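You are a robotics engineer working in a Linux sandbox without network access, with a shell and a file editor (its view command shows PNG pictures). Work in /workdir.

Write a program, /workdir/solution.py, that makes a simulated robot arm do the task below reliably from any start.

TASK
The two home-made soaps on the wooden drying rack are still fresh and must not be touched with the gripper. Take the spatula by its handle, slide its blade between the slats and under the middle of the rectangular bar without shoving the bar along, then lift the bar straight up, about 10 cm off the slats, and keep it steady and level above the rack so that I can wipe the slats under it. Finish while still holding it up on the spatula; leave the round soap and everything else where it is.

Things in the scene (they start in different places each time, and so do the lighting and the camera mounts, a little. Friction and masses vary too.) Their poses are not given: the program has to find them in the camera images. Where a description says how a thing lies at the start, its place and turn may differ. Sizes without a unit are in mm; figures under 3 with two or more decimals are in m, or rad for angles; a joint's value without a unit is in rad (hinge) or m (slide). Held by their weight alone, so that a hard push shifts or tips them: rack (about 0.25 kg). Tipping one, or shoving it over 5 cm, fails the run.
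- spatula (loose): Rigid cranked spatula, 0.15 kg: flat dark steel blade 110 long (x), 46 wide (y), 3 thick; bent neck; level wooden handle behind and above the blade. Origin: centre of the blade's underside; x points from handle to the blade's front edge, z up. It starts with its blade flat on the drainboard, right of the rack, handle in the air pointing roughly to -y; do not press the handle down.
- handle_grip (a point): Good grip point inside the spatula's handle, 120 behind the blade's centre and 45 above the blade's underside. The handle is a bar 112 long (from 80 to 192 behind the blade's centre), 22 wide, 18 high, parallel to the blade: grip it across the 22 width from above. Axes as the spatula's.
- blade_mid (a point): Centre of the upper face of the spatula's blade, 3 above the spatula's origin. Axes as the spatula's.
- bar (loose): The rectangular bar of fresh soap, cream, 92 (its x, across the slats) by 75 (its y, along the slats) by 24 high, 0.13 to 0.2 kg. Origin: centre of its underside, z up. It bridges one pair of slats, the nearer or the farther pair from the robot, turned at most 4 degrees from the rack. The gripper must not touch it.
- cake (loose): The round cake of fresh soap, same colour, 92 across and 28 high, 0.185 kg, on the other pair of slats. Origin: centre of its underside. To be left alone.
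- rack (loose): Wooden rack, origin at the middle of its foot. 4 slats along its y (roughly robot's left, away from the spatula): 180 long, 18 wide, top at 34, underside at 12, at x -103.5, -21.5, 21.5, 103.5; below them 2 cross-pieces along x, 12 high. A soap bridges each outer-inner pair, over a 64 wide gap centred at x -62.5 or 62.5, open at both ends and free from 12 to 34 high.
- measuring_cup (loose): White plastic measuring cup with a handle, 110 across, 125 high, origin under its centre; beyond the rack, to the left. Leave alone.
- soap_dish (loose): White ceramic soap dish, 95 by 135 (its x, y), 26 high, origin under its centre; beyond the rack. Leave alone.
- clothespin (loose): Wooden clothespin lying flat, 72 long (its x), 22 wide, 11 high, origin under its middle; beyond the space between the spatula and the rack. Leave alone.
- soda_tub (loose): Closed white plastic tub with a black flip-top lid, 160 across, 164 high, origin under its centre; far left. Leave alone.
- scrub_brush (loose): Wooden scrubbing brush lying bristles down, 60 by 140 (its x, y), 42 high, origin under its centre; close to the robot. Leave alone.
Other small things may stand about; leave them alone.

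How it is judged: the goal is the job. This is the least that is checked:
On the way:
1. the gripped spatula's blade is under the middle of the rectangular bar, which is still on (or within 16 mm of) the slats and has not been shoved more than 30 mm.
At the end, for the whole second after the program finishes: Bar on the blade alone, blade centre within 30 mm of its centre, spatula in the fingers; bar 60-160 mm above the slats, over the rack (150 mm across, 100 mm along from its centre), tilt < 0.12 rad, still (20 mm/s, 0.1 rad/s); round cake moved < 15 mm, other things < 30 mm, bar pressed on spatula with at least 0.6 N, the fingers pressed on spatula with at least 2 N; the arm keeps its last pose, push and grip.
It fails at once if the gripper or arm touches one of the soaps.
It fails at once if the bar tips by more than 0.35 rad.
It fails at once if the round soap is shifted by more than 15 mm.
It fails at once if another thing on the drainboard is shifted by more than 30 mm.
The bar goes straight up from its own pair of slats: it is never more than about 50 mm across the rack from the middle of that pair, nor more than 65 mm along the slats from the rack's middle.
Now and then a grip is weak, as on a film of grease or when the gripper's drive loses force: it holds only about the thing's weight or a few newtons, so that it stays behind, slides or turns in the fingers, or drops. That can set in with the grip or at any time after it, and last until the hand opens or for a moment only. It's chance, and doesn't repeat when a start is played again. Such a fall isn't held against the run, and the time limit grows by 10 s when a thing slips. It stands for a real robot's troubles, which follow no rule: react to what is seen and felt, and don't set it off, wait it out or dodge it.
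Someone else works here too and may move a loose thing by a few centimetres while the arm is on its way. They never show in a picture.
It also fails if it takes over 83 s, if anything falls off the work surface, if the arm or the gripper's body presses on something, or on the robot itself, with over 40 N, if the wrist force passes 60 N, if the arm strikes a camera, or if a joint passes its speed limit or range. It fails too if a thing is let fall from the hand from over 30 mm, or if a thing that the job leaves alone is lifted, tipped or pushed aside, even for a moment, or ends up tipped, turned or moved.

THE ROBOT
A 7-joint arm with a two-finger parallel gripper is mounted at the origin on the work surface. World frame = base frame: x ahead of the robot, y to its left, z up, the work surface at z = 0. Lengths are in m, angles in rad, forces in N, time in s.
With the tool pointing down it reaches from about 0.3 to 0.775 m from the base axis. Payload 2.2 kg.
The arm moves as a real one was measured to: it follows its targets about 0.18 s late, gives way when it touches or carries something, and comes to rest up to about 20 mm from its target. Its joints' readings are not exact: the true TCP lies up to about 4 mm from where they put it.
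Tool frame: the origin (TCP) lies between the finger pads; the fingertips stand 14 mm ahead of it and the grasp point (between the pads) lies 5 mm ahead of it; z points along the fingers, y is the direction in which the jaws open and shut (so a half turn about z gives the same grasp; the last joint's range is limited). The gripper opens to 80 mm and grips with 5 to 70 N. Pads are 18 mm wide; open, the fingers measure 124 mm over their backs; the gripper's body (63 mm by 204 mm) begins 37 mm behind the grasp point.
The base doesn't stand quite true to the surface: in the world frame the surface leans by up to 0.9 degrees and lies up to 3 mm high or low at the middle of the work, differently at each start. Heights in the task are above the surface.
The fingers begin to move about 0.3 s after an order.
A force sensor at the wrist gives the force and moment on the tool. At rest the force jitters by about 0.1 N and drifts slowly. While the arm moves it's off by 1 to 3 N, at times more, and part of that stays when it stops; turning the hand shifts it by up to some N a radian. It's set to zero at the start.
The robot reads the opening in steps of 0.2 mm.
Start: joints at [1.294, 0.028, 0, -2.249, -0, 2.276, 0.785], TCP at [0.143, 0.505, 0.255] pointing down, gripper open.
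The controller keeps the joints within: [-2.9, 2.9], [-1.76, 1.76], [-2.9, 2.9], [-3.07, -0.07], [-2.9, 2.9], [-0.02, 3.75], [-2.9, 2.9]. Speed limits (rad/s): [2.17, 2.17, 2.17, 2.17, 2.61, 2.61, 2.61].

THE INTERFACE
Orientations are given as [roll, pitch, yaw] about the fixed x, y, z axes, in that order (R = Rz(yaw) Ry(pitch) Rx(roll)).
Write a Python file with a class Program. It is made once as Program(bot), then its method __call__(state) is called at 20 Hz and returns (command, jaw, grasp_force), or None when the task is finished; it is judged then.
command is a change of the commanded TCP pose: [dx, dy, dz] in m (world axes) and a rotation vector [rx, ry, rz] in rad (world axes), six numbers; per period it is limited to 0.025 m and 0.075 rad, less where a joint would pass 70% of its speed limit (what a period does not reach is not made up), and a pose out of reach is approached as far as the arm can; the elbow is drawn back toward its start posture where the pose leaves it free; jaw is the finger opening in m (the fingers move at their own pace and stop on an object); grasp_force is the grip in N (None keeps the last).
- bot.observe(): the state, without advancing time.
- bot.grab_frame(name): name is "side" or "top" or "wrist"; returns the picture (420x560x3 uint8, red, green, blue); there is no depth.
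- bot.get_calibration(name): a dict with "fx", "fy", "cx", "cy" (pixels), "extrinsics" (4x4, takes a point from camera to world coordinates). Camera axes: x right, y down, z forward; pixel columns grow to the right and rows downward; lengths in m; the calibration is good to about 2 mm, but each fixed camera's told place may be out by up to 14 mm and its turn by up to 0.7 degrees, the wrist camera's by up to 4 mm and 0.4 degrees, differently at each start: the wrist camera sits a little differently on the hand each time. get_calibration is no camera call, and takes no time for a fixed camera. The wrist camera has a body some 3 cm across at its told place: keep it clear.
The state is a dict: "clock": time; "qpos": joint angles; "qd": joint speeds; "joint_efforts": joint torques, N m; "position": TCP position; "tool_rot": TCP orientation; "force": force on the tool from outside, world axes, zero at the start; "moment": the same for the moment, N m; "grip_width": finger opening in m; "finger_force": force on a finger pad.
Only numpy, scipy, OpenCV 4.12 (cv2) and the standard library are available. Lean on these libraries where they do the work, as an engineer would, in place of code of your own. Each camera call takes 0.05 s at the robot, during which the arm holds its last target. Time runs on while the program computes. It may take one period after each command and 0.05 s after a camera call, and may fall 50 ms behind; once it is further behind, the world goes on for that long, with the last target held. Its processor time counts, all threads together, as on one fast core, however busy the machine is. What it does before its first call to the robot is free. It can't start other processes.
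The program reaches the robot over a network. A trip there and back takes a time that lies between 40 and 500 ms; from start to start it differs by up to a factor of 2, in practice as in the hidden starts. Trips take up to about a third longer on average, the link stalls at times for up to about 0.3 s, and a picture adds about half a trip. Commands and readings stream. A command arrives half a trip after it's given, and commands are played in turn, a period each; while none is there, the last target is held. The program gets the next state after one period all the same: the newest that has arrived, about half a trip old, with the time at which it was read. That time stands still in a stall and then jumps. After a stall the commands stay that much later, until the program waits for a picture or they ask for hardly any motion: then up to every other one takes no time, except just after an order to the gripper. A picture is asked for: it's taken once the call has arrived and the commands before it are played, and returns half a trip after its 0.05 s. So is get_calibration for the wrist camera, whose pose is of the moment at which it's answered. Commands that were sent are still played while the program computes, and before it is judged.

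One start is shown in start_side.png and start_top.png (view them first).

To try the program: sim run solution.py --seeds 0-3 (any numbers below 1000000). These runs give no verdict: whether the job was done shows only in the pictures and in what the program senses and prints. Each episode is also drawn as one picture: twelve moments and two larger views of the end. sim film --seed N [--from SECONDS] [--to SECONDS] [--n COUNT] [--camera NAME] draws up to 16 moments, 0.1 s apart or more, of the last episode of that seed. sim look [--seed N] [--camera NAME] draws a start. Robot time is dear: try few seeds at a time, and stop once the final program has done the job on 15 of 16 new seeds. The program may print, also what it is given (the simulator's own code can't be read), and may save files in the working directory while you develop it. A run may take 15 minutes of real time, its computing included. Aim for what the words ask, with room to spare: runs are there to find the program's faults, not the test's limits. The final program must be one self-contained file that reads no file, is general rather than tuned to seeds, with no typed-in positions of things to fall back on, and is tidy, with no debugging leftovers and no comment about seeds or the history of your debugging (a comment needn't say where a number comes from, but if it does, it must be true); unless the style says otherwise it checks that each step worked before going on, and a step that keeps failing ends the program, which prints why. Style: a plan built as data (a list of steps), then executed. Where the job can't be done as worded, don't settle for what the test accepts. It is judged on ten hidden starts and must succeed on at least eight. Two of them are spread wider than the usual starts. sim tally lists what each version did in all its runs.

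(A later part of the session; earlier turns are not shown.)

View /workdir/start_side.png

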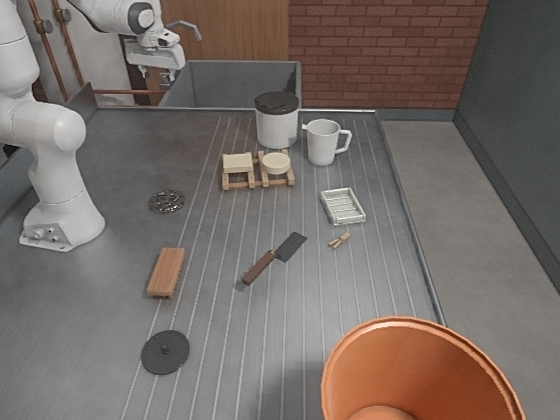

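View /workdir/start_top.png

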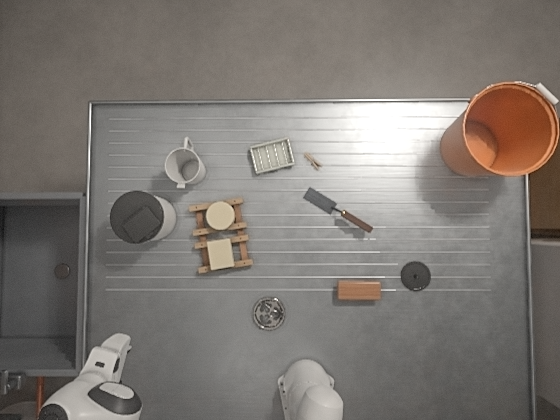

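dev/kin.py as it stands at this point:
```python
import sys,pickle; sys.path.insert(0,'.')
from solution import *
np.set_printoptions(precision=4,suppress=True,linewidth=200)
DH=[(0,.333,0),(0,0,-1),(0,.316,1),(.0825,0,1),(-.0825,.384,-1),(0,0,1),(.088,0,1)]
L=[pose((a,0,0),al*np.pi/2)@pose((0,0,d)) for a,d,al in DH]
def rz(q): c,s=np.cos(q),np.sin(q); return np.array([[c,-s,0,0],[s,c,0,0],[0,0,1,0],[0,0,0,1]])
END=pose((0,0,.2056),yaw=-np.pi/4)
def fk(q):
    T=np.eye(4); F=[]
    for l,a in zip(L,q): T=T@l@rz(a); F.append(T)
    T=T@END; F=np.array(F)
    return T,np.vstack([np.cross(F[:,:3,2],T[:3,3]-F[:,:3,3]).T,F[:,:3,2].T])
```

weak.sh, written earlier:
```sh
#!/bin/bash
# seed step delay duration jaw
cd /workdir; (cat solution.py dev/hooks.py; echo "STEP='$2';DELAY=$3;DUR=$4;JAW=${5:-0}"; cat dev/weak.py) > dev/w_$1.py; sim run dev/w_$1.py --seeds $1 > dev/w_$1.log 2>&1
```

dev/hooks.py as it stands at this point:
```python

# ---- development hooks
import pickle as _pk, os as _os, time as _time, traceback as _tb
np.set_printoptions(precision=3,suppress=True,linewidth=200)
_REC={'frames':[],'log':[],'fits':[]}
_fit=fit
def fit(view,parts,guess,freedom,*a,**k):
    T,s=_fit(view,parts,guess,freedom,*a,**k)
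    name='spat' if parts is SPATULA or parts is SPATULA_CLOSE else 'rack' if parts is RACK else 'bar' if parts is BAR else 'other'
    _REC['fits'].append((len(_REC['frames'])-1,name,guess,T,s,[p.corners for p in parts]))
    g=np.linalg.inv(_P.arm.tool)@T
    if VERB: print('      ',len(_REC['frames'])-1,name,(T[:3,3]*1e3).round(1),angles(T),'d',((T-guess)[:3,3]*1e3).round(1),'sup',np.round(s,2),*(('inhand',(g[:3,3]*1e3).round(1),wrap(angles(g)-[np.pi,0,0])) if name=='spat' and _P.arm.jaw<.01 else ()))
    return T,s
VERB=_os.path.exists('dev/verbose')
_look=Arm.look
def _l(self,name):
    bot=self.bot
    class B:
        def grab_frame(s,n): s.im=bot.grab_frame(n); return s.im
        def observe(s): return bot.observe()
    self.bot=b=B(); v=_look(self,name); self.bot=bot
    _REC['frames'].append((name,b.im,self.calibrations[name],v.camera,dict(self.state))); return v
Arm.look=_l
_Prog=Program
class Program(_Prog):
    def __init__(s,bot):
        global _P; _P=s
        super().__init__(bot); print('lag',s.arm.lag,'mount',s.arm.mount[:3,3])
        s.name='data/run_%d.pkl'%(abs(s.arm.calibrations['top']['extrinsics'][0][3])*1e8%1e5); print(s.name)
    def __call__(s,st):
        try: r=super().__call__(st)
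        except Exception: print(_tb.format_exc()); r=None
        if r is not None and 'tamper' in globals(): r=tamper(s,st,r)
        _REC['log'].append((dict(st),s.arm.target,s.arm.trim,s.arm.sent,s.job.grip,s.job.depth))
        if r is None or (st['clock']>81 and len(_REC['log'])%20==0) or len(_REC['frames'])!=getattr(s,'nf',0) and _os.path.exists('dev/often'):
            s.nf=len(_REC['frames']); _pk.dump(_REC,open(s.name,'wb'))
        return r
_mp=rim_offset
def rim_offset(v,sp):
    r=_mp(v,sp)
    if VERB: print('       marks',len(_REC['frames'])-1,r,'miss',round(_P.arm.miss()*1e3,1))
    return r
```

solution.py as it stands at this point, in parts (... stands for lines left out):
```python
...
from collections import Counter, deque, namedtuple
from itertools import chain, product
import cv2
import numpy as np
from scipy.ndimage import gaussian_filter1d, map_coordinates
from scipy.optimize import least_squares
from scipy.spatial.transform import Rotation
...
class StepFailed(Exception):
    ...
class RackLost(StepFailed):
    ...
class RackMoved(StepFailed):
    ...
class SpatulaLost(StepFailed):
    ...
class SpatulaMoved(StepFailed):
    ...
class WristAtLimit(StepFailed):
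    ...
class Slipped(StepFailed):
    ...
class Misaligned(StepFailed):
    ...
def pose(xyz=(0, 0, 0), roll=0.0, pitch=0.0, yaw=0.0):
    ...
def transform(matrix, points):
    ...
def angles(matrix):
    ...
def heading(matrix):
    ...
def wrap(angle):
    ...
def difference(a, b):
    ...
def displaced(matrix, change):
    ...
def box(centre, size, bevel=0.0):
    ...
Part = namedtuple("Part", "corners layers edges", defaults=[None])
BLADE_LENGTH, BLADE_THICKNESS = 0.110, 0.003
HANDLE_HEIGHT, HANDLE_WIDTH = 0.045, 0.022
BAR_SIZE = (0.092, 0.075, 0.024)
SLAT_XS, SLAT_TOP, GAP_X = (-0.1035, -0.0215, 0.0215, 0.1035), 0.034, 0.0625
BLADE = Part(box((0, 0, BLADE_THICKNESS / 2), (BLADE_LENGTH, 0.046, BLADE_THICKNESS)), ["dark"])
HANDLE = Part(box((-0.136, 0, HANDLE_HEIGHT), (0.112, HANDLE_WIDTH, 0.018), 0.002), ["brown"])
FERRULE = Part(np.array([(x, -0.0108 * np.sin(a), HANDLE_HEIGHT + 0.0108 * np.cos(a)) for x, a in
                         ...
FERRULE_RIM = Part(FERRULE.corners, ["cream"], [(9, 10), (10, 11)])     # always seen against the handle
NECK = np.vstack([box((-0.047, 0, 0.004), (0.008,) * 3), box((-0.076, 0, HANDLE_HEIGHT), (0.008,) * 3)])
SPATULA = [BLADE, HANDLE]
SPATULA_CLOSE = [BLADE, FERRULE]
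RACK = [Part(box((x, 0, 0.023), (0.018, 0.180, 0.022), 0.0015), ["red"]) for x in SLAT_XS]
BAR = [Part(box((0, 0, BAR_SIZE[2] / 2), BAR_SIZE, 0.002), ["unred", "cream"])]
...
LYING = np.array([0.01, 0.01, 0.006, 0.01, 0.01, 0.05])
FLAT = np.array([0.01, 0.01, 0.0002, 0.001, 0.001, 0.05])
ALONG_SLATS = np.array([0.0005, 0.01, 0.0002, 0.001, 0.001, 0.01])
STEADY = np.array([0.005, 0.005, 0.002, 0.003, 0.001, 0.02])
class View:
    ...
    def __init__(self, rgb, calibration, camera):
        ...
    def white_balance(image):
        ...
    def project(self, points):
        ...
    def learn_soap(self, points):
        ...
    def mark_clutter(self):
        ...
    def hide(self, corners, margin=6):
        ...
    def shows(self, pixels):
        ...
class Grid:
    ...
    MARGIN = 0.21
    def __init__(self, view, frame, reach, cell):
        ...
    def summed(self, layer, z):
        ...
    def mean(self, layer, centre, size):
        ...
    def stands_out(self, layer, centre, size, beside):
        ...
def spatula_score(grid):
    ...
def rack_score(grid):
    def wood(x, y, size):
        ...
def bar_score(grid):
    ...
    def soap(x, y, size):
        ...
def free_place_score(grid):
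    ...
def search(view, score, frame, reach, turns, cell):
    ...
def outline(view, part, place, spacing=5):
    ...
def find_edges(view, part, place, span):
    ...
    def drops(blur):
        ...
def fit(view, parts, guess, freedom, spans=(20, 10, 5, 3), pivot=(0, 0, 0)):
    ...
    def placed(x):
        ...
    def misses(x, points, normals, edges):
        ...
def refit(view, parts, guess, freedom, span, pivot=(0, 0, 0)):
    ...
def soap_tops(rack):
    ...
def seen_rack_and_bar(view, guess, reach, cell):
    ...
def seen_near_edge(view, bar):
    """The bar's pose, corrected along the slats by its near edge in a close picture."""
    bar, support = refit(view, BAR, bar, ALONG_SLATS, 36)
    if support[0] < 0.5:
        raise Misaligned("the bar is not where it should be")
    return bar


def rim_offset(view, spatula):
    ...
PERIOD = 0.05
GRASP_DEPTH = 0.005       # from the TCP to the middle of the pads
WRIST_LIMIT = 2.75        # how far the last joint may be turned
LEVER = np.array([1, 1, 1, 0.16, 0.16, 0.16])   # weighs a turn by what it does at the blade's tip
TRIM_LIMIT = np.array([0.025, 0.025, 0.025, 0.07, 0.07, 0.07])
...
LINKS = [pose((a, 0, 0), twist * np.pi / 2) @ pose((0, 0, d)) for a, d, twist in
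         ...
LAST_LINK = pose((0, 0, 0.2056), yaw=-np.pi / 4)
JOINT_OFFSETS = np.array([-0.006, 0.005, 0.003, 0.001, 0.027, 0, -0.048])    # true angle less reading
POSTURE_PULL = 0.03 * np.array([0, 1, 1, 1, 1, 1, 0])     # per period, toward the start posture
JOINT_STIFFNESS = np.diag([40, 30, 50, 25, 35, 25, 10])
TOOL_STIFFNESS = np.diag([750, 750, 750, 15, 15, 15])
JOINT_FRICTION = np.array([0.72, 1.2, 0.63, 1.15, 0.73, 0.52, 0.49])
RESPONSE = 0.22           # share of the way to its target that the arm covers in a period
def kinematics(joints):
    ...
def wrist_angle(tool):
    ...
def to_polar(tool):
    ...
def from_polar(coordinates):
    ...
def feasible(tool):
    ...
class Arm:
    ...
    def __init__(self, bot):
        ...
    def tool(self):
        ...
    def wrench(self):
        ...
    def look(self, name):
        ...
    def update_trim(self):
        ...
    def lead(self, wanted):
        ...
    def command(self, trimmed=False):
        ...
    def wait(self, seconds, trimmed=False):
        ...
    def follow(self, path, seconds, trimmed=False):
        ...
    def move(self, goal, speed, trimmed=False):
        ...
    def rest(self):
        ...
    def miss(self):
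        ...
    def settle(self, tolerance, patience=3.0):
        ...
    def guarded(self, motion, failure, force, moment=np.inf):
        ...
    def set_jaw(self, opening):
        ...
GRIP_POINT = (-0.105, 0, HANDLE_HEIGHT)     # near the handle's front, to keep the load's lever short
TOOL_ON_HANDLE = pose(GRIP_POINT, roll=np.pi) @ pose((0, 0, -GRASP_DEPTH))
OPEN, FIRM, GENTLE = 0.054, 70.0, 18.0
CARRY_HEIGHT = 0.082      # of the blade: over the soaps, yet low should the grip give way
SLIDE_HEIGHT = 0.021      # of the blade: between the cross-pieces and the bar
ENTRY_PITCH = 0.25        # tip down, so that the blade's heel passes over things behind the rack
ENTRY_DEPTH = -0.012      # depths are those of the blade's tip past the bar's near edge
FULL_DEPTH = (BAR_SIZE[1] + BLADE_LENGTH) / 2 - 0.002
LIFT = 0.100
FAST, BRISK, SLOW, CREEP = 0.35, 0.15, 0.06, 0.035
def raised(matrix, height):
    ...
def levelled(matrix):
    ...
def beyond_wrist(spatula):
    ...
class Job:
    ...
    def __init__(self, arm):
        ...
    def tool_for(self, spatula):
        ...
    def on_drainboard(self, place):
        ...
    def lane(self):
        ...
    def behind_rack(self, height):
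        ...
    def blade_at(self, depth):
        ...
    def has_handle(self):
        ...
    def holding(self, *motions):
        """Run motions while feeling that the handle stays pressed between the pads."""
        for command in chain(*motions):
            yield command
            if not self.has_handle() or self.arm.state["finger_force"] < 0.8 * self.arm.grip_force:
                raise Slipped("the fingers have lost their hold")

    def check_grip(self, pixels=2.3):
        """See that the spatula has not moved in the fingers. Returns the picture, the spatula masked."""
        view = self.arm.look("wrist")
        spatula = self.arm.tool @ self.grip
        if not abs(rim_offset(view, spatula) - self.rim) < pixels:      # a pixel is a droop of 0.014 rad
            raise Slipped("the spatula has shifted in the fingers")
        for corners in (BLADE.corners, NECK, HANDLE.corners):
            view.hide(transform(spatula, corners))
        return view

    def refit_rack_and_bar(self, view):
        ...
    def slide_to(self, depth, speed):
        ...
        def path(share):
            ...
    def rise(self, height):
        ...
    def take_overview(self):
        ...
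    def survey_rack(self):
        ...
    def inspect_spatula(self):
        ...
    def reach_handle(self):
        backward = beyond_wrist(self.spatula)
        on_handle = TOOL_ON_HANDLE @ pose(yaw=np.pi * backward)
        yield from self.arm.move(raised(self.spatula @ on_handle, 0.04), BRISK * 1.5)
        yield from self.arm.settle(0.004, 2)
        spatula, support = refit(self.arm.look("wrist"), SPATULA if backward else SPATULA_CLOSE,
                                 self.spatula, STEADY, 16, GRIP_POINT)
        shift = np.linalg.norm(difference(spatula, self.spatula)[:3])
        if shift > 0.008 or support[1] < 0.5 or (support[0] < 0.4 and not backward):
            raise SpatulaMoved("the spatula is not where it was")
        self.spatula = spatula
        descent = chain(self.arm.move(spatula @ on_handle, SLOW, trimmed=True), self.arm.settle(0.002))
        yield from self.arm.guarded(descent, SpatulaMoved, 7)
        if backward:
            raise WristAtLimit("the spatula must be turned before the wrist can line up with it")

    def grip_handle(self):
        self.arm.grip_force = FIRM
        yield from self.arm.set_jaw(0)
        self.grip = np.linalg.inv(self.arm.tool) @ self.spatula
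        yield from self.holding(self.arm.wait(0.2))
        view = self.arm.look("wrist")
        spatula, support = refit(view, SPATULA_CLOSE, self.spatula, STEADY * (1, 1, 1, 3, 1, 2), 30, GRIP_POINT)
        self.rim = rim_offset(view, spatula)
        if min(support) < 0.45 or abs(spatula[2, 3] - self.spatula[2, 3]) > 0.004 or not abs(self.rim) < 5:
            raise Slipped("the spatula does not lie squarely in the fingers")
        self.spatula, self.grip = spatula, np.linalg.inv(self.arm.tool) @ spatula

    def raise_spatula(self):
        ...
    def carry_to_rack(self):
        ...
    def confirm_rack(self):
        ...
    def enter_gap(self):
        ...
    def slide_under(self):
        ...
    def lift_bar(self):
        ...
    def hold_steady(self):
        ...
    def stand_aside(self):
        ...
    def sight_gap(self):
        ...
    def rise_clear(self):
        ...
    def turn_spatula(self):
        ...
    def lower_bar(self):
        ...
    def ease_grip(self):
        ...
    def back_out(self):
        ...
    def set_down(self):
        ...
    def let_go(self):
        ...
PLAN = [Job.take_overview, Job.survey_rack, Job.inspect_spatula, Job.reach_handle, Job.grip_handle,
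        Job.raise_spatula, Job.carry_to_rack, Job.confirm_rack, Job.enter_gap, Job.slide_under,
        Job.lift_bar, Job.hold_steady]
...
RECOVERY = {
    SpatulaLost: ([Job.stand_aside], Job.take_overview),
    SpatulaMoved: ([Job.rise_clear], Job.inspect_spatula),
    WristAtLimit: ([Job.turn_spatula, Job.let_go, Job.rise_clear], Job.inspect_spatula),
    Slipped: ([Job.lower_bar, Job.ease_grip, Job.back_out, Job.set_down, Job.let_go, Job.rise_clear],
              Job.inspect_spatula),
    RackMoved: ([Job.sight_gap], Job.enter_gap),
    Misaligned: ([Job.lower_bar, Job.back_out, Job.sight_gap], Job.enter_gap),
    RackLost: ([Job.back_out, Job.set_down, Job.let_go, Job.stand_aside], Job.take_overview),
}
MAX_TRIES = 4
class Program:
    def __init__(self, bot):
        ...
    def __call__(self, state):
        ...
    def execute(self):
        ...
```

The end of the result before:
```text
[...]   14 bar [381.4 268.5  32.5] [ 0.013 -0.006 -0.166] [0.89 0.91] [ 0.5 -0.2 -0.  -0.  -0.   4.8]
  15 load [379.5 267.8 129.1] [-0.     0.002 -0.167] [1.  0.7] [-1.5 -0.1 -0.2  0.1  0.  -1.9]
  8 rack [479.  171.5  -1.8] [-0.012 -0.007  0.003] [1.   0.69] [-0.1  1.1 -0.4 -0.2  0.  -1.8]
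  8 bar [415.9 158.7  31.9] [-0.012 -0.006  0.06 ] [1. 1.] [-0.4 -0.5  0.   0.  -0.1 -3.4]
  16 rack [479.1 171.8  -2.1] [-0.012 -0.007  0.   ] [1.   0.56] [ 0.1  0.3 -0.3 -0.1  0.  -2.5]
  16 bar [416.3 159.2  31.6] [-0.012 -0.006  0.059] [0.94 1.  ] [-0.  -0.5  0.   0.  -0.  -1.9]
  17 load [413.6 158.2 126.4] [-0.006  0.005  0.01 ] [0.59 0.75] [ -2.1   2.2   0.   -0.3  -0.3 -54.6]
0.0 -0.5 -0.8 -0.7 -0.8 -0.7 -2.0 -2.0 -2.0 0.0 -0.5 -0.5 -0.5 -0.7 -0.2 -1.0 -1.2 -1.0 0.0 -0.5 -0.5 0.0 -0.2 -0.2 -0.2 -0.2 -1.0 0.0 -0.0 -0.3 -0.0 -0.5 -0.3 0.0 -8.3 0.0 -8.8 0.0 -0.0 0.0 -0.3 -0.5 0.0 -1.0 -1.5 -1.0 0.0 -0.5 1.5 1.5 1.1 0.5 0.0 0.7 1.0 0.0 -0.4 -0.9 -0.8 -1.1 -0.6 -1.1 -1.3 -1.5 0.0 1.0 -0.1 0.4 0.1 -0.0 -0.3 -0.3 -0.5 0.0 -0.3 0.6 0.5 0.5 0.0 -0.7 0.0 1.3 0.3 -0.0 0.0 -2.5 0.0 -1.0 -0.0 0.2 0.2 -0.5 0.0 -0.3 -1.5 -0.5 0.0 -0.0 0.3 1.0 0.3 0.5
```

```bash
cd /workdir; python3 - <<'E'
exec(open('dev/ed.py').read())
rep('''        for corners in (BLADE.corners, NECK, HANDLE.corners):
            view.hide(transform(spatula, corners))
''','''        view.hide(transform(spatula, NECK))
        view.hide(transform(spatula, HANDLE.corners))
        if self.depth is None:      # else the blade is below the slats' tops and the bar
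            view.hide(transform(spatula, BLADE.corners))
''')
rep("def check_grip(self, pixels=2.3)","def check_grip(self, pixels=3)")
rep("    if support[0] < 0.5:\n","    if support[0] < 0.4:\n")
rep("(support[0] < 0.4 and not backward)","(support[0] < 0.3 and not backward)")
rep("if min(support) < 0.45 or abs(spatula","if support[1] < 0.5 or abs(spatula")
save()
h=open('dev/hooks.py').read()
h=h.replace("        if r is not None and 'tamper'","""        if r is None and len(s.__dict__.setdefault('tail',[]))<28:
            s.tail.append(kinematics(st['qpos'])[1]@st['qd']); r=(np.zeros(6),s.arm.jaw,s.arm.grip_force)
            if len(s.tail)==28 and s.job.grip is not None:
                B=np.linalg.inv(s.job.rack)@s.arm.tool@s.job.grip; V=np.array(s.tail)
                print('END blade in rack',B[:3,3]*1e3,'tilt',angles(s.arm.tool@s.job.grip)[:2],'speed',np.linalg.norm(V[:,:3],axis=1).max().round(4),np.linalg.norm(V[:,3:],axis=1).max().round(3))
                E=[]
                for l in _REC['log']:
                    if l[5] is not None and l[4] is not None:
                        b=np.linalg.inv(s.job.lane())@kinematics(l[0]['qpos']+JOINT_OFFSETS)[0]@l[4]; t=transform(b,[(.055,0,0)])[0]
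                        if t[2]<.036 and t[0]<.085: E.append((t[0],t[1],t[2]-max(t[0],0)*b[2,0]))
                E=np.array(E)*1e3
                if len(E): print('IN GAP lateral max',np.abs(E[:,1]).max().round(1),'height at bar edge',E[E[:,0]>-2,2].min().round(1),E[E[:,0]>-2,2].max().round(1))
        if r is not None and 'tamper'""")
open('dev/hooks.py','w').write(h)
E
python3 dev/replay.py keep/[bc]*.pkl keep/a1.pkl| grep -c load
dev/weak.sh 21 slide_under 2 99 & dev/weak.sh 8 carry_to_rack 1.5 0.7 0.03 & dev/weak.sh 19 hold_steady 99 0 & dev/weak.sh 9 lift_bar 2.6 99 & wait; cat dev/w_{21,8,19,9}.log
```

```text
13
seed 21: ran (63.82 s, 1.82 s of it while the program computed)
  peaks (forces smoothed over 0.04 s; joint_speed as a share of its limit): {'wrist_N': 3.12, 'joint_speed': 0.44}
  printed:
    lag 6 mount [ 0.072 -0.015 -0.078]
    data/run_29384.pkl
      0.1 s  take_overview
      1.1 s  survey_rack
      3.5 s  inspect_spatula
      8.3 s  reach_handle
     13.2 s  grip_handle
     14.7 s  raise_spatula
     16.1 s  carry_to_rack
     19.6 s  confirm_rack
     20.1 s  enter_gap
     25.3 s  slide_under
     27.6 s  slide_under failed: the fingers have lost their hold
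     27.6 s  lower_bar
     28.4 s  ease_grip
     28.5 s  back_out
     31.3 s  set_down
     33.5 s  let_go
     34.7 s  rise_clear
     35.6 s  inspect_spatula
     37.3 s  reach_handle
     41.0 s  grip_handle
     42.5 s  raise_spatula
     44.0 s  carry_to_rack
     46.2 s  confirm_rack
     46.7 s  enter_gap
     52.2 s  slide_under
     56.3 s  lift_bar
     59.5 s  hold_steady
    Done: the bar is held up on the spatula.
    END blade in rack [-63.521  11.88  125.384] tilt [0.005 0.006] speed 0.0023 0.006
    IN GAP lateral max 5.3 height at bar edge 16.7 23.9
seed 21 drawn, picture: /workdir/pics/film_20_21.png
1 run
seed 8: ran (54.23 s, 1.7 s of it while the program computed)
  peaks (forces smoothed over 0.04 s; joint_speed as a share of its limit): {'wrist_N': 3.5, 'joint_speed': 0.41}; upsets: ['spatula was moved 16 mm at 8.8 s']
  printed:
    lag 7 mount [ 0.072 -0.015 -0.078]
    data/run_92485.pkl
      0.1 s  take_overview
      1.0 s  survey_rack
      3.8 s  inspect_spatula
      7.8 s  reach_handle
     11.0 s  reach_handle failed: the spatula is not where it was
     11.0 s  rise_clear
     11.7 s  inspect_spatula
     13.3 s  reach_handle
     18.5 s  grip_handle
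     20.1 s  raise_spatula
     21.7 s  carry_to_rack
     23.4 s  carry_to_rack failed: the fingers have lost their hold
     23.4 s  lower_bar
     23.4 s  ease_grip
     23.5 s  back_out
     23.5 s  set_down
     23.9 s  let_go
     25.2 s  rise_clear
     25.2 s  inspect_spatula
     27.0 s  reach_handle
     31.8 s  grip_handle
     33.2 s  raise_spatula
     34.6 s  carry_to_rack
     36.5 s  confirm_rack
     37.0 s  enter_gap
     42.6 s  slide_under
     46.5 s  lift_bar
     49.5 s  hold_steady
    Done: the bar is held up on the spatula.
    END blade in rack [-62.432  -6.94  125.355] tilt [0.007 0.004] speed 0.0025 0.007
    IN GAP lateral max 5.0 height at bar edge 20.0 22.7
seed 8 drawn, picture: /workdir/pics/film_19_8.png
1 run
seed 19: ran (61.67 s, 1.04 s of it while the program computed)
  peaks (forces smoothed over 0.04 s; joint_speed as a share of its limit): {'wrist_N': 4.1, 'joint_speed': 0.46}
  printed:
    lag 11 mount [ 0.072 -0.015 -0.078]
    data/run_1192.pkl
      0.2 s  take_overview
      1.0 s  survey_rack
      5.0 s  inspect_spatula
      9.6 s  reach_handle
     16.3 s  reach_handle failed: the spatula must be turned before the wrist can line up with it
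     16.3 s  turn_spatula
     19.7 s  let_go
     21.1 s  rise_clear
     22.1 s  inspect_spatula
     27.7 s  reach_handle
     33.0 s  grip_handle
     34.4 s  raise_spatula
     35.6 s  carry_to_rack
     39.5 s  confirm_rack
     39.9 s  enter_gap
     47.4 s  slide_under
     53.0 s  lift_bar
     56.1 s  hold_steady
    Done: the bar is held up on the spatula.
    END blade in rack [-62.86    7.323 128.083] tilt [0.001 0.001] speed 0.0023 0.008
    IN GAP lateral max 3.4 height at bar edge 20.3 23.8
seed 19 drawn, picture: /workdir/pics/film_18_19.png
1 run
seed 9: stopped at 83.00 s: out of time (83.0 s, 1.53 s of it while the program computed)
  peaks (forces smoothed over 0.04 s; joint_speed as a share of its limit): {'wrist_N': 3.36, 'joint_speed': 0.39}; upsets: ['spatula was moved 22 mm at 10.3 s']
  printed:
    lag 6 mount [ 0.072 -0.015 -0.078]
    data/run_70231.pkl
      0.1 s  take_overview
      1.0 s  survey_rack
      3.9 s  inspect_spatula
      9.4 s  reach_handle
     12.8 s  reach_handle failed: the spatula is not where it was
     12.8 s  rise_clear
     13.4 s  inspect_spatula
     15.4 s  reach_handle
     20.4 s  grip_handle
     21.5 s  grip_handle failed: the fingers have lost their hold
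     21.5 s  lower_bar
     21.5 s  ease_grip
     21.6 s  back_out
     21.6 s  set_down
     22.0 s  let_go
     23.2 s  rise_clear
     24.1 s  inspect_spatula
     26.1 s  reach_handle
     30.4 s  grip_handle
     31.9 s  raise_spatula
     33.3 s  carry_to_rack
     38.0 s  confirm_rack
     38.5 s  enter_gap
     44.7 s  slide_under
     48.8 s  lift_bar
     51.6 s  lift_bar failed: the fingers have lost their hold
     51.6 s  lower_bar
     54.4 s  ease_grip
     54.4 s  back_out
     57.6 s  set_down
     59.4 s  let_go
     61.1 s  rise_clear
     61.9 s  inspect_spatula
     63.7 s  reach_handle
     69.0 s  grip_handle
     70.6 s  raise_spatula
     72.0 s  carry_to_rack
     73.9 s  confirm_rack
     74.4 s  enter_gap
     80.2 s  slide_under
seed 9 drawn, picture: /workdir/pics/film_21_9.png
1 run
```

```bash
cd /workdir; cp data/run_92485.pkl keep/d8.pkl; cp data/run_29384.pkl keep/d21.pkl; cat > dev/t15.py <<'E'
from kin import *
np.set_printoptions(precision=1)
R=pickle.load(open(sys.argv[1],'rb')); t0,t1=map(float,sys.argv[2:4])
rack=[f for f in R['fits'] if f[1]=='rack' and R['frames'][f[0]][0]=='wrist']; bar=[f for f in R['fits'] if f[1]=='bar' and R['frames'][f[0]][0]=='wrist'][0][3]
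print([(f[0],(f[3][:3,3]*1e3).round(1)) for f in rack]); rack=rack[0][3]
x,y,_=(np.linalg.inv(rack)@bar)[:3,3]; lane=rack@pose((np.sign(x)*GAP_X,y-.0375,0),yaw=np.pi/2)
for st,tg,tr,se,g,d in R['log'][::4]:
    if not t0<st['clock']<t1: continue
    tool=kinematics(st['qpos']+JOINT_OFFSETS)[0]; B=np.linalg.inv(lane)@tool@g; Bt=np.linalg.inv(lane)@tg@g
    def h(B): return np.r_[transform(B,[(.055,0,0)])[0]*1e3,angles(B)*1e3]
    print(round(st['clock'],2),h(Bt)[[0,2,4]],h(B),tr*1e3,(st['qd']*100).round())
E
python3 dev/t15.py keep/d8.pkl 38 50;  python3 dev/t15.py keep/d21.pkl 48 57
```

```text
[(1, array([526.5, 219. ,  -2. ])), (15, array([525.9, 220. ,  -1.2])), (15, array([525.9, 220.1,  -1.2]))]
38.07 [-11.6  77.  250. ] [-34.   -7.   74.4  -4.3 170.5   2.1] [ 3.  -2.7  3.1 -4.2 -7.6 -2.2] [ 34. -15.   0.  -3. -46. -22.  70.]
38.27 [-11.6  77.  250. ] [-15.7  -4.7  74.8  -3.5 220.3   1.7] [ 3.  -2.7  3.1 -4.2 -7.6 -2.2] [ 19.  -8.   3.  -0. -24. -18.  40.]
38.47 [-11.6  77.  250. ] [ -8.3  -3.3  75.2  -2.8 241.3   0.8] [ 3.  -2.8  3.1 -4.1 -7.5 -2.2] [ 3. -2.  0.  0. -2. -3.  4.]
38.67 [-11.6  77.  250. ] [ -8.6  -3.4  75.3  -2.9 241.7   0.1] [ 3.  -2.9  3.1 -4.2 -7.5 -2.2] [ 0. -0. -0.  0.  0.  0. -0.]
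38.84 [-11.6  77.  250. ] [ -9.2  -3.6  75.3  -2.9 241.9  -1.2] [ 2.7 -3.2  3.4 -4.7 -7.3 -2.2] [-0.  0. -1. -0.  0. -0.  0.]
39.07 [-11.6  77.  250. ] [-10.2  -3.8  75.2  -2.9 242.1  -3.1] [ 1.9 -3.7  4.  -6.2 -6.7 -1.6] [ 0. -0. -1.  0. -0. -0. -0.]
39.27 [-11.6  77.  250. ] [-11.   -3.8  75.2  -2.8 242.3  -4.6] [ 1.2 -3.9  4.6 -7.6 -6.2 -0.6] [ 0. -1. -1. -1.  0.  0.  0.]
39.47 [-11.6  77.  250. ] [-11.4  -2.6  75.5  -2.5 242.5  -5.2] [ 1.1 -3.6  5.  -8.9 -6.   0.5] [ 1. -2. -1. -2.  0. -0. -0.]
39.67 [-11.6  75.2 250. ] [-11.5  -1.3  75.9  -3.  244.6  -2.2] [ 1.2 -3.4  5.2 -9.8 -5.6  0.6] [ 2. -2. -1. -1. -2.  0. -0.]
39.8 [-11.6  68.  250. ] [-11.3  -0.8  76.1  -3.4 245.8  -0.2] [  1.3  -3.4   5.3 -10.1  -5.   -0.3] [ 2. -0. -1. -0. -1.  0. -0.]
40.04 [-11.6  56.8 250. ] [-11.7  -0.6  75.9  -3.7 248.    1.3] [  1.2  -3.5   5.4 -10.2  -4.3  -1.2] [ 2. -0. -3. -0. -4. -0.  3.]
40.26 [-11.6  44.1 250. ] [-13.4   0.5  73.6  -1.1 251.9  -0.1] [  1.2  -3.3   5.4 -10.   -4.1  -1.1] [ 2.  4. -2. -1. -4.  2.  5.]
40.45 [-11.6  32.9 250. ] [-13.6   1.4  66.4  -1.5 253.2  -1.1] [ 1.2 -3.2  5.4 -9.8 -4.1 -1.1] [ 2. 11. -4. -2. -8. 13.  8.]
40.67 [-11.6  25.7 250. ] [-13.5   2.3  53.   -0.6 252.6  -1.4] [ 1.2 -3.2  5.4 -9.8 -4.1 -1.1] [ 3. 16. -5. -0. -8. 14.  9.]
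40.84 [-11.6  24.  250. ] [-13.2   3.5  41.3   2.8 252.   -1.2] [ 1.3 -3.1  5.5 -9.8 -4.1 -1. ] [ 4. 15. -5.  0. -7. 12.  8.]
41.08 [-11.6  24.  250. ] [-12.8   5.6  28.7   9.4 251.6  -0.7] [ 1.4 -3.1  5.5 -9.7 -4.3 -1. ] [ 5. 11. -5.  2. -3.  6.  4.]
41.27 [-11.6  24.  250. ] [-12.7   5.2  23.9  12.  252.   -0.2] [ 1.6 -3.   5.5 -9.6 -4.7 -0.8] [ 2.  4. -3.  2. -0.  2.  0.]
41.47 [-11.6  24.  250. ] [-13.2   4.1  23.6  11.2 252.4  -1.1] [ 2.1 -2.8  5.7 -9.1 -6.2 -0.4] [-0. -0. -1.  1.  0. -0.  0.]
41.67 [-11.6  24.  250. ] [-13.8   3.2  23.9   9.9 252.6  -2.4] [ 2.8 -2.3  5.8 -8.2 -8.6  0.9] [ 0. -0. -1.  0.  0.  0.  0.]
41.84 [-11.6  24.  250. ] [-14.    2.9  24.1   8.8 252.8  -2.7] [  3.3  -1.7   5.8  -7.5 -10.2   2.1] [ 2. -0. -2.  0. -0.  1.  0.]
42.04 [-11.6  24.  250. ] [-13.6   2.3  24.3   6.3 252.8  -2. ] [  3.4  -1.4   5.6  -7.  -10.6   2.5] [ 3. -0. -3.  0. -0.  1.  0.]
42.66 [-11.4  23.9 250. ] [-12.6   1.3  24.4   2.  253.    0.2] [  3.6  -1.3   5.3  -6.4 -10.6   2.3] [ 1.  1. -1. -0.  0.  0. -0.]
42.88 [ -9.7  23.5 250. ] [-12.6   1.3  24.3   2.1 253.    0.3] [  3.9  -1.2   5.2  -5.5 -11.    2.3] [ 0. -0. -0. -0.  0. -0. -0.]
43.07 [ -6.3  22.6 250. ] [-12.4   1.1  24.3   1.7 252.6  -0.3] [  4.1  -0.9   5.   -4.9 -11.4   2.6] [ 3.  0. -2.  0.  1.  1.  0.]
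43.27 [ -1.3  21.3 250. ] [-10.9   0.9  23.9   1.5 252.2   0.2] [  4.2  -1.    4.9  -4.6 -11.6   2.7] [ 7.  1. -4.  0.  2.  0.  0.]
43.44 [  5.   19.7 250. ] [ -7.9   0.8  23.1   1.4 252.    1.2] [  4.3  -1.    4.9  -4.3 -11.7   2.5] [ 5.  2. -1.  0.  1.  0.  4.]
43.67 [ 12.5  17.8 250. ] [ -2.2   0.7  21.7   1.2 251.9   1.6] [  4.3  -1.    4.9  -4.1 -11.8   2.4] [ 6.  2. -0.  1.  1. -0.  5.]
43.87 [ 21.1  16.3 220. ] [  3.9   0.6  20.2   0.9 251.4   1.5] [  4.4  -1.1   4.8  -4.  -11.8   2.3] [ 7.  3.  0.  1.  1. -0.  6.]
44.07 [ 30.4  15.5 177.8] [ 11.8   0.6  18.5   0.9 249.3   2.2] [  4.4  -1.1   4.8  -4.  -11.9   2.3] [ 7.  3.  0. -0. 11.  5. -1.]
44.27 [ 40.1  15.6 134.3] [ 20.6  -2.9  19.2  -8.6 215.1  -1.3] [  4.3  -1.2   4.8  -4.2 -11.7   2.3] [ -0.   7.   1.  -2.  29.  20. -23.]
44.48 [49.8 16.5 91. ] [ 29.7  -2.7  18.  -10.2 174.9  -0.8] [  4.3  -1.2   4.8  -4.5 -11.5   2.2] [ -8.   8.  10.  -2.  31.  15. -24.]
44.67 [59.1 18.1 49.4] [ 38.8  -2.4  17.6  -9.8 134.6  -0.5] [  4.3  -1.2   4.8  -4.8 -11.4   2.2] [-11.   8.  14.  -1.  35.  14. -28.]
44.88 [67.6 20.3 10.9] [48.6 -2.2 18.3 -9.7 90.5 -0.1] [  4.2  -1.2   4.8  -5.  -11.3   2.2] [-13.   7.  16.  -1.  35.  11. -29.]
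45.06 [75.1 21.   0. ] [57.  -2.1 19.5 -9.6 53.2  0.3] [  4.2  -1.3   4.8  -5.3 -11.1   2.2] [-13.   6.  18.  -1.  34.   9. -28.]
45.27 [81.3 21.   0. ] [65.8 -1.8 21.4 -9.4 14.6  1. ] [  4.2  -1.3   4.8  -5.4 -11.    2.2] [-10.   5.  14.   0.  24.   6. -20.]
45.47 [86. 21.  0.] [70.8 -0.7 20.5 -6.   6.7  0.1] [  4.2  -1.3   4.8  -5.6 -10.9   2.2] [ 5.  1. -0.  0.  2. -0.  2.]
45.67 [89.1 21.   0. ] [77.1  0.1 20.5 -5.8  5.5  2.2] [  4.2  -1.3   4.9  -5.7 -10.7   2.1] [ 7.  1. -0.  1.  2.  0.  5.]
45.88 [90.4 21.   0. ] [83.8 -0.6 20.8 -7.   3.8  3.2] [  4.1  -1.3   4.8  -5.6 -10.4   2. ] [ 5.  2.  0.  2.  2. -0.  3.]
46.08 [90.5 21.   0. ] [87.7 -0.6 20.8 -4.8  2.7  3.4] [  4.1  -1.3   4.8  -5.5 -10.    1.8] [ 3.  1. -0.  2.  2. -3.  1.]
46.73 [90.5 22.1  0.1] [89.3 -0.3 21.  -2.   2.7  4.6] [ 3.8 -1.4  4.7 -4.9 -9.4  0.5] [ 0.  0. -0.  0.  0.  0. -0.]
46.94 [90.5 26.6  0.4] [89.3 -0.3 21.  -2.   2.7  4.6] [ 3.5 -1.2  4.6 -4.2 -8.8 -0.7] [ 0. -0. -0.  0.  0. -0.  0.]
47.11 [90.5 32.7  0.8] [89.4 -0.5 21.  -1.9  2.2  3.3] [ 3.3 -0.9  4.6 -3.8 -8.4 -1.3] [-0. -0. -0.  0.  2. -0.  0.]
47.33 [90.5 37.8  1.2] [90.  -2.6 23.8 -6.7  0.3 -0.1] [ 3.2 -0.8  4.5 -3.8 -8.  -1.3] [ 2. -5. -1.  0.  3. -0. -1.]
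47.53 [90.5 39.8  1.3] [ 90.6  -4.4  27.6 -11.8  -0.3  -0.8] [ 2.9 -0.9  4.5 -4.  -7.1 -1.2] [ 1. -3. -1. -0.  1. -2. -0.]
47.74 [90.5 42.2  1.3] [ 90.7  -4.4  31.1 -10.5  -0.2  -1.4] [ 2.7 -0.9  4.5 -4.1 -6.5 -1.1] [ 2. -6. -1. -0.  2. -7. -2.]
47.92 [90.5 49.   1.3] [90.4 -3.4 34.  -7.2  1.1 -1.2] [ 2.5 -0.9  4.5 -4.2 -5.9 -0.9] [ 2. -5. -2. -2.  2. -4. -1.]
48.13 [90.6 59.7  1.3] [90.3 -2.3 35.9 -5.7  1.8 -0.8] [ 2.3 -0.9  4.5 -4.1 -5.4 -0.8] [ 2. -2. -2. -1.  1. -2. -1.]
48.33 [90.6 73.   1.3] [90.2 -2.  37.5 -4.2  2.  -0.7] [ 2.2 -0.9  4.6 -4.1 -5.1 -0.8] [ 1. -4. -1.  0.  2. -5. -1.]
48.54 [90.6 87.7  1.3] [90.1 -2.2 43.9 -2.6  2.2 -0.7] [ 2.1 -0.9  4.6 -4.1 -5.  -0.8] [  1. -11.  -1.  -0.   3. -12.  -2.]
48.73 [ 90.6 102.1   1.3] [90.  -2.6 53.8 -1.9  2.4 -0.7] [ 2.1 -0.9  4.6 -4.1 -5.  -0.8] [  1. -16.  -0.  -1.   3. -16.  -2.]
48.93 [ 90.6 114.9   1.3] [90.  -2.8 68.  -1.6  2.7 -0.7] [ 2.1 -0.9  4.6 -4.1 -5.  -0.8] [  1. -19.  -1.  -0.   3. -19.  -2.]
49.14 [ 90.6 124.7   1.3] [89.8 -2.4 83.3  0.8  3.3 -0.8] [ 2.  -0.9  4.6 -4.  -5.  -0.8] [  1. -19.  -1.   0.   2. -21.  -2.]
49.33 [ 90.6 130.5   1.3] [89.5 -0.5 96.3  6.7  4.4 -0.9] [ 2.  -0.9  4.6 -4.  -5.1 -0.8] [  1. -17.  -1.   0.   2. -20.  -1.]
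49.53 [ 90.6 131.8   1.3] [ 89.3   0.1 108.7   8.4   4.8  -0.9] [ 2.  -0.9  4.6 -4.  -5.1 -0.7] [  1. -13.  -1.   1.   1. -15.  -1.]
49.73 [ 90.6 131.8   1.3] [ 89.2   0.2 118.6   7.8   5.   -1. ] [ 2.  -0.8  4.7 -3.9 -5.3 -0.7] [  1.  -9.  -1.   1.   1. -10.  -1.]
49.93 [ 90.6 131.8   1.3] [ 89.2   0.4 124.4   7.    5.   -1. ] [ 2.  -0.8  4.7 -3.7 -5.7 -0.7] [ 1. -4. -1.  0.  0. -4. -0.]
[(1, array([439.9, 203.6,   1.5])), (16, array([438.7, 204.1,   2.2])), (16, array([438.6, 204.2,   2.2]))]
48.07 [-11.8  77.  250. ] [-13.5   2.4  75.2   8.1 228.8   5.3] [ 3.  -1.6  3.1 -5.7 -5.2  1. ] [ 12.   0.  14.  10. -10. -20.  31.]
48.27 [-11.8  77.  250. ] [ -9.    2.4  75.7   7.1 242.2   3.7] [ 3.  -1.6  3.1 -5.7 -5.3  0.9] [ 0.  0. -1.  2. -1. -3.  1.]
48.47 [-11.8  77.  250. ] [-10.1   2.1  75.5   7.5 244.5   2.7] [ 3.  -1.8  3.3 -6.  -5.7  0.9] [ 2.  0. -4. -0. -2. -1.  1.]
48.67 [-11.8  77.  250. ] [-11.    1.8  75.6   7.8 245.3   2. ] [ 3.1 -2.1  3.7 -6.9 -7.2  0.9] [ 5.  0. -6.  0. -2. -1.  1.]
48.88 [-11.8  77.  250. ] [-11.2   1.8  75.8   7.5 245.8   1.8] [ 3.3 -2.3  4.1 -7.8 -9.   0.9] [ 5. -0. -6. -0. -3. -0.  2.]
49.06 [-11.8  77.  250. ] [-11.3   1.5  75.9   6.1 246.3   1.6] [ 3.4 -2.4  4.3 -8.4 -9.9  0.9] [ 5.  0. -6.  0. -3.  0.  2.]
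49.28 [-11.8  77.  250. ] [-11.4   1.2  76.    4.1 247.3   1.4] [  3.4  -2.3   4.5  -8.8 -10.    0.8] [ 5.  0. -5. -0. -3.  0.  2.]
49.44 [-11.8  77.  250. ] [-11.4   1.   76.1   3.  247.7   1.2] [  3.3  -2.3   4.6  -9.1 -10.    0.7] [ 4. -0. -4. -0. -2.  0.  1.]
49.66 [-11.8  76.8 250. ] [-11.3   0.8  76.2   1.9 247.6   1. ] [  3.3  -2.4   4.8  -9.5 -10.1   0.5] [ 4.  0. -4. -0. -2.  0.  1.]
49.87 [-11.8  72.3 250. ] [-11.2   0.7  76.4   1.4 247.5   0.8] [  3.3  -2.5   5.  -10.1 -10.3   0.5] [ 4. -0. -4.  0. -1. -0.  1.]
50.08 [-11.8  62.8 250. ] [-11.3   0.6  76.4   1.  247.8   0.6] [  3.3  -2.6   5.  -10.6 -10.4   0.4] [ 3. -0. -3.  0. -2. -0.  2.]
50.27 [-11.7  50.5 250. ] [-13.1  -0.1  75.5  -1.  252.   -0.9] [  3.3  -2.4   5.  -10.4 -10.3   0.5] [ 1.  3. -3. -0. -9.  2.  6.]
50.47 [-11.7  38.2 250. ] [-14.   -2.1  70.4  -9.4 253.5  -2.8] [  3.3  -2.3   5.  -10.2 -10.    0.5] [ -0.  12.  -4.  -4. -16.  19.  13.]
50.66 [-11.6  28.7 250. ] [-14.6  -1.5  59.6 -13.1 252.   -3.7] [  3.2  -2.3   5.  -10.1  -9.8   0.5] [  0.  19.  -4.  -3. -18.  20.  16.]
50.87 [-11.6  24.2 250. ] [-13.7  -0.4  46.3 -11.2 251.   -2.9] [  3.2  -2.2   5.  -10.   -9.6   0.5] [ -0.  21.  -3.   0. -18.  17.  17.]
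51.04 [-11.6  24.  250. ] [-13.6   1.6  35.6  -5.4 251.1  -2.2] [  3.3  -2.2   5.  -10.   -9.5   0.5] [  0.  18.  -3.  -0. -15.  12.  13.]
51.27 [-11.6  24.  250. ] [-13.4   2.9  26.3   3.3 253.2  -1.2] [ 3.4 -2.2  5.  -9.9 -9.6  0.6] [ 0.  9. -1.  4. -5.  3.  5.]
51.48 [-11.6  24.  250. ] [-13.5   1.9  24.4   5.8 253.5  -1.5] [  3.6  -2.1   5.   -9.6 -10.2   0.8] [ 2.  1. -4.  1. -0. -0. -0.]
51.68 [-11.6  24.  250. ] [-13.4   1.3  24.8   4.9 253.1  -1.6] [  4.   -1.7   5.1  -9.1 -11.5   1.6] [ 4. -0. -4.  0. -0.  0.  0.]
51.88 [-11.6  24.  250. ] [-13.2   1.3  24.8   4.4 253.1  -1.3] [  4.2  -1.5   4.9  -8.5 -12.4   2.1] [ 4. -0. -4.  0. -1.  0.  1.]
52.46 [-10.3  23.6 250. ] [-12.7   0.8  25.2   2.  252.3  -0.7] [  4.4  -1.4   4.4  -8.1 -12.7   2.2] [ 0.  0. -0. -0.  0.  0.  0.]
52.63 [ -7.3  22.9 250. ] [-12.7   0.7  25.2   1.7 252.3  -0.8] [  4.6  -1.2   4.   -7.6 -13.3   2.6] [ 2.  0. -2. -0. -1.  0.  1.]
52.83 [ -2.7  21.7 250. ] [-12.1   0.7  25.    1.1 252.   -0.9] [  4.7  -1.1   3.9  -7.3 -13.6   2.8] [ 3.  1. -2.  0. -1.  0.  2.]
53.06 [  3.3  20.1 250. ] [ -9.2   0.6  24.1   0.1 251.4  -0.7] [  4.8  -1.2   3.8  -7.1 -13.5   2.9] [ 5.  3. -1.  2. -1.  1.  5.]
53.24 [ 10.6  18.3 250. ] [ -5.2   0.6  23.   -0.3 251.2  -0.5] [  4.9  -1.2   3.7  -7.1 -13.5   2.9] [ 6.  4. -0.  3. -0. -0.  6.]
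53.42 [ 18.8  16.6 230.2] [ -0.3   0.5  21.8  -0.9 250.9   0. ] [  4.9  -1.2   3.7  -7.  -13.5   2.9] [ 8.  6. -0.  4. -0. -0.  8.]
53.65 [ 28.   15.7 188.6] [  8.2   0.3  19.8  -2.2 250.4   1.1] [  4.9  -1.2   3.7  -7.  -13.4   2.8] [10.  7.  0.  6.  0. -0.  9.]
53.83 [ 37.6  15.5 145.2] [ 15.9   0.3  18.8  -4.4 241.8   4.5] [  4.9  -1.2   3.6  -6.8 -13.3   2.7] [ 3.  7. -3.  0.  8. 21. -1.]
54.05 [ 47.4  16.2 101.7] [ 25.3  -3.3  19.5 -12.2 197.4  -0.3] [  4.8  -1.3   3.6  -6.9 -13.1   2.6] [  1.  12.  -5.  -3.  19.  28. -16.]
54.26 [56.8 17.6 59.5] [ 34.6  -3.4  18.8 -11.3 151.9  -1.1] [  4.8  -1.3   3.5  -7.  -12.9   2.6] [  3.  12.  -2.  -3.  26.  27. -20.]
54.45 [65.6 19.7 20.2] [ 44.2  -3.   18.9 -10.4 110.   -0.8] [  4.8  -1.3   3.5  -7.1 -12.7   2.6] [  4.  11.  -0.  -2.  34.  26. -26.]
54.64 [73.3 21.   0. ] [53.3 -2.9 20.  -9.7 69.6 -0.6] [  4.7  -1.3   3.5  -7.2 -12.5   2.6] [  5.  10.   0.  -2.  41.  23. -33.]
54.86 [79.8 21.   0. ] [ 61.1  -3.9  21.9 -10.4  25.7  -1.9] [  4.7  -1.2   3.5  -7.3 -12.3   2.6] [  0.  10.   7.  -1.  49.  20. -40.]
55.06 [85. 21.  0.] [67.9 -2.2 21.3 -5.6  4.7 -3.1] [  4.6  -1.2   3.5  -7.6 -12.1   2.6] [ 7.  6. -0.  3.  5. -0.  0.]
55.24 [88.5 21.   0. ] [74.2 -1.6 20.6 -4.8  3.3  1.3] [  4.6  -1.2   3.5  -7.7 -11.9   2.6] [ 9.  4. -0.  6.  1. -2.  7.]
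55.41 [90.3 21.   0. ] [80.4 -1.5 20.9 -4.8  2.8  2.7] [  4.5  -1.2   3.5  -7.8 -11.7   2.5] [ 8.  2. -0.  4.  1. -2.  7.]
55.62 [90.5 21.   0. ] [85.9 -1.2 21.  -4.5  2.8  3.4] [  4.4  -1.2   3.5  -7.6 -11.5   2.3] [ 8.  1. -3.  2.  1. -1.  3.]
55.86 [90.5 21.   0. ] [88.6 -1.2 20.8 -4.2  3.1  3.7] [  4.2  -1.2   3.4  -7.2 -11.    1.9] [ 5.  1. -3.  1.  2. -0.  0.]
56.67 [90.5 22.1 -0.2] [89.7 -1.2 20.7 -3.9  3.   1.6] [  3.9  -1.2   3.4  -6.2 -10.    1.3] [-0.  0. -0. -0. -0.  0. -0.]
56.86 [90.5 26.7 -1.1] [89.7 -1.2 20.7 -3.9  3.   1.6] [ 3.6 -0.9  3.4 -5.2 -9.2  1. ] [ 0.  0.  0. -0.  0. -0.  0.]
```

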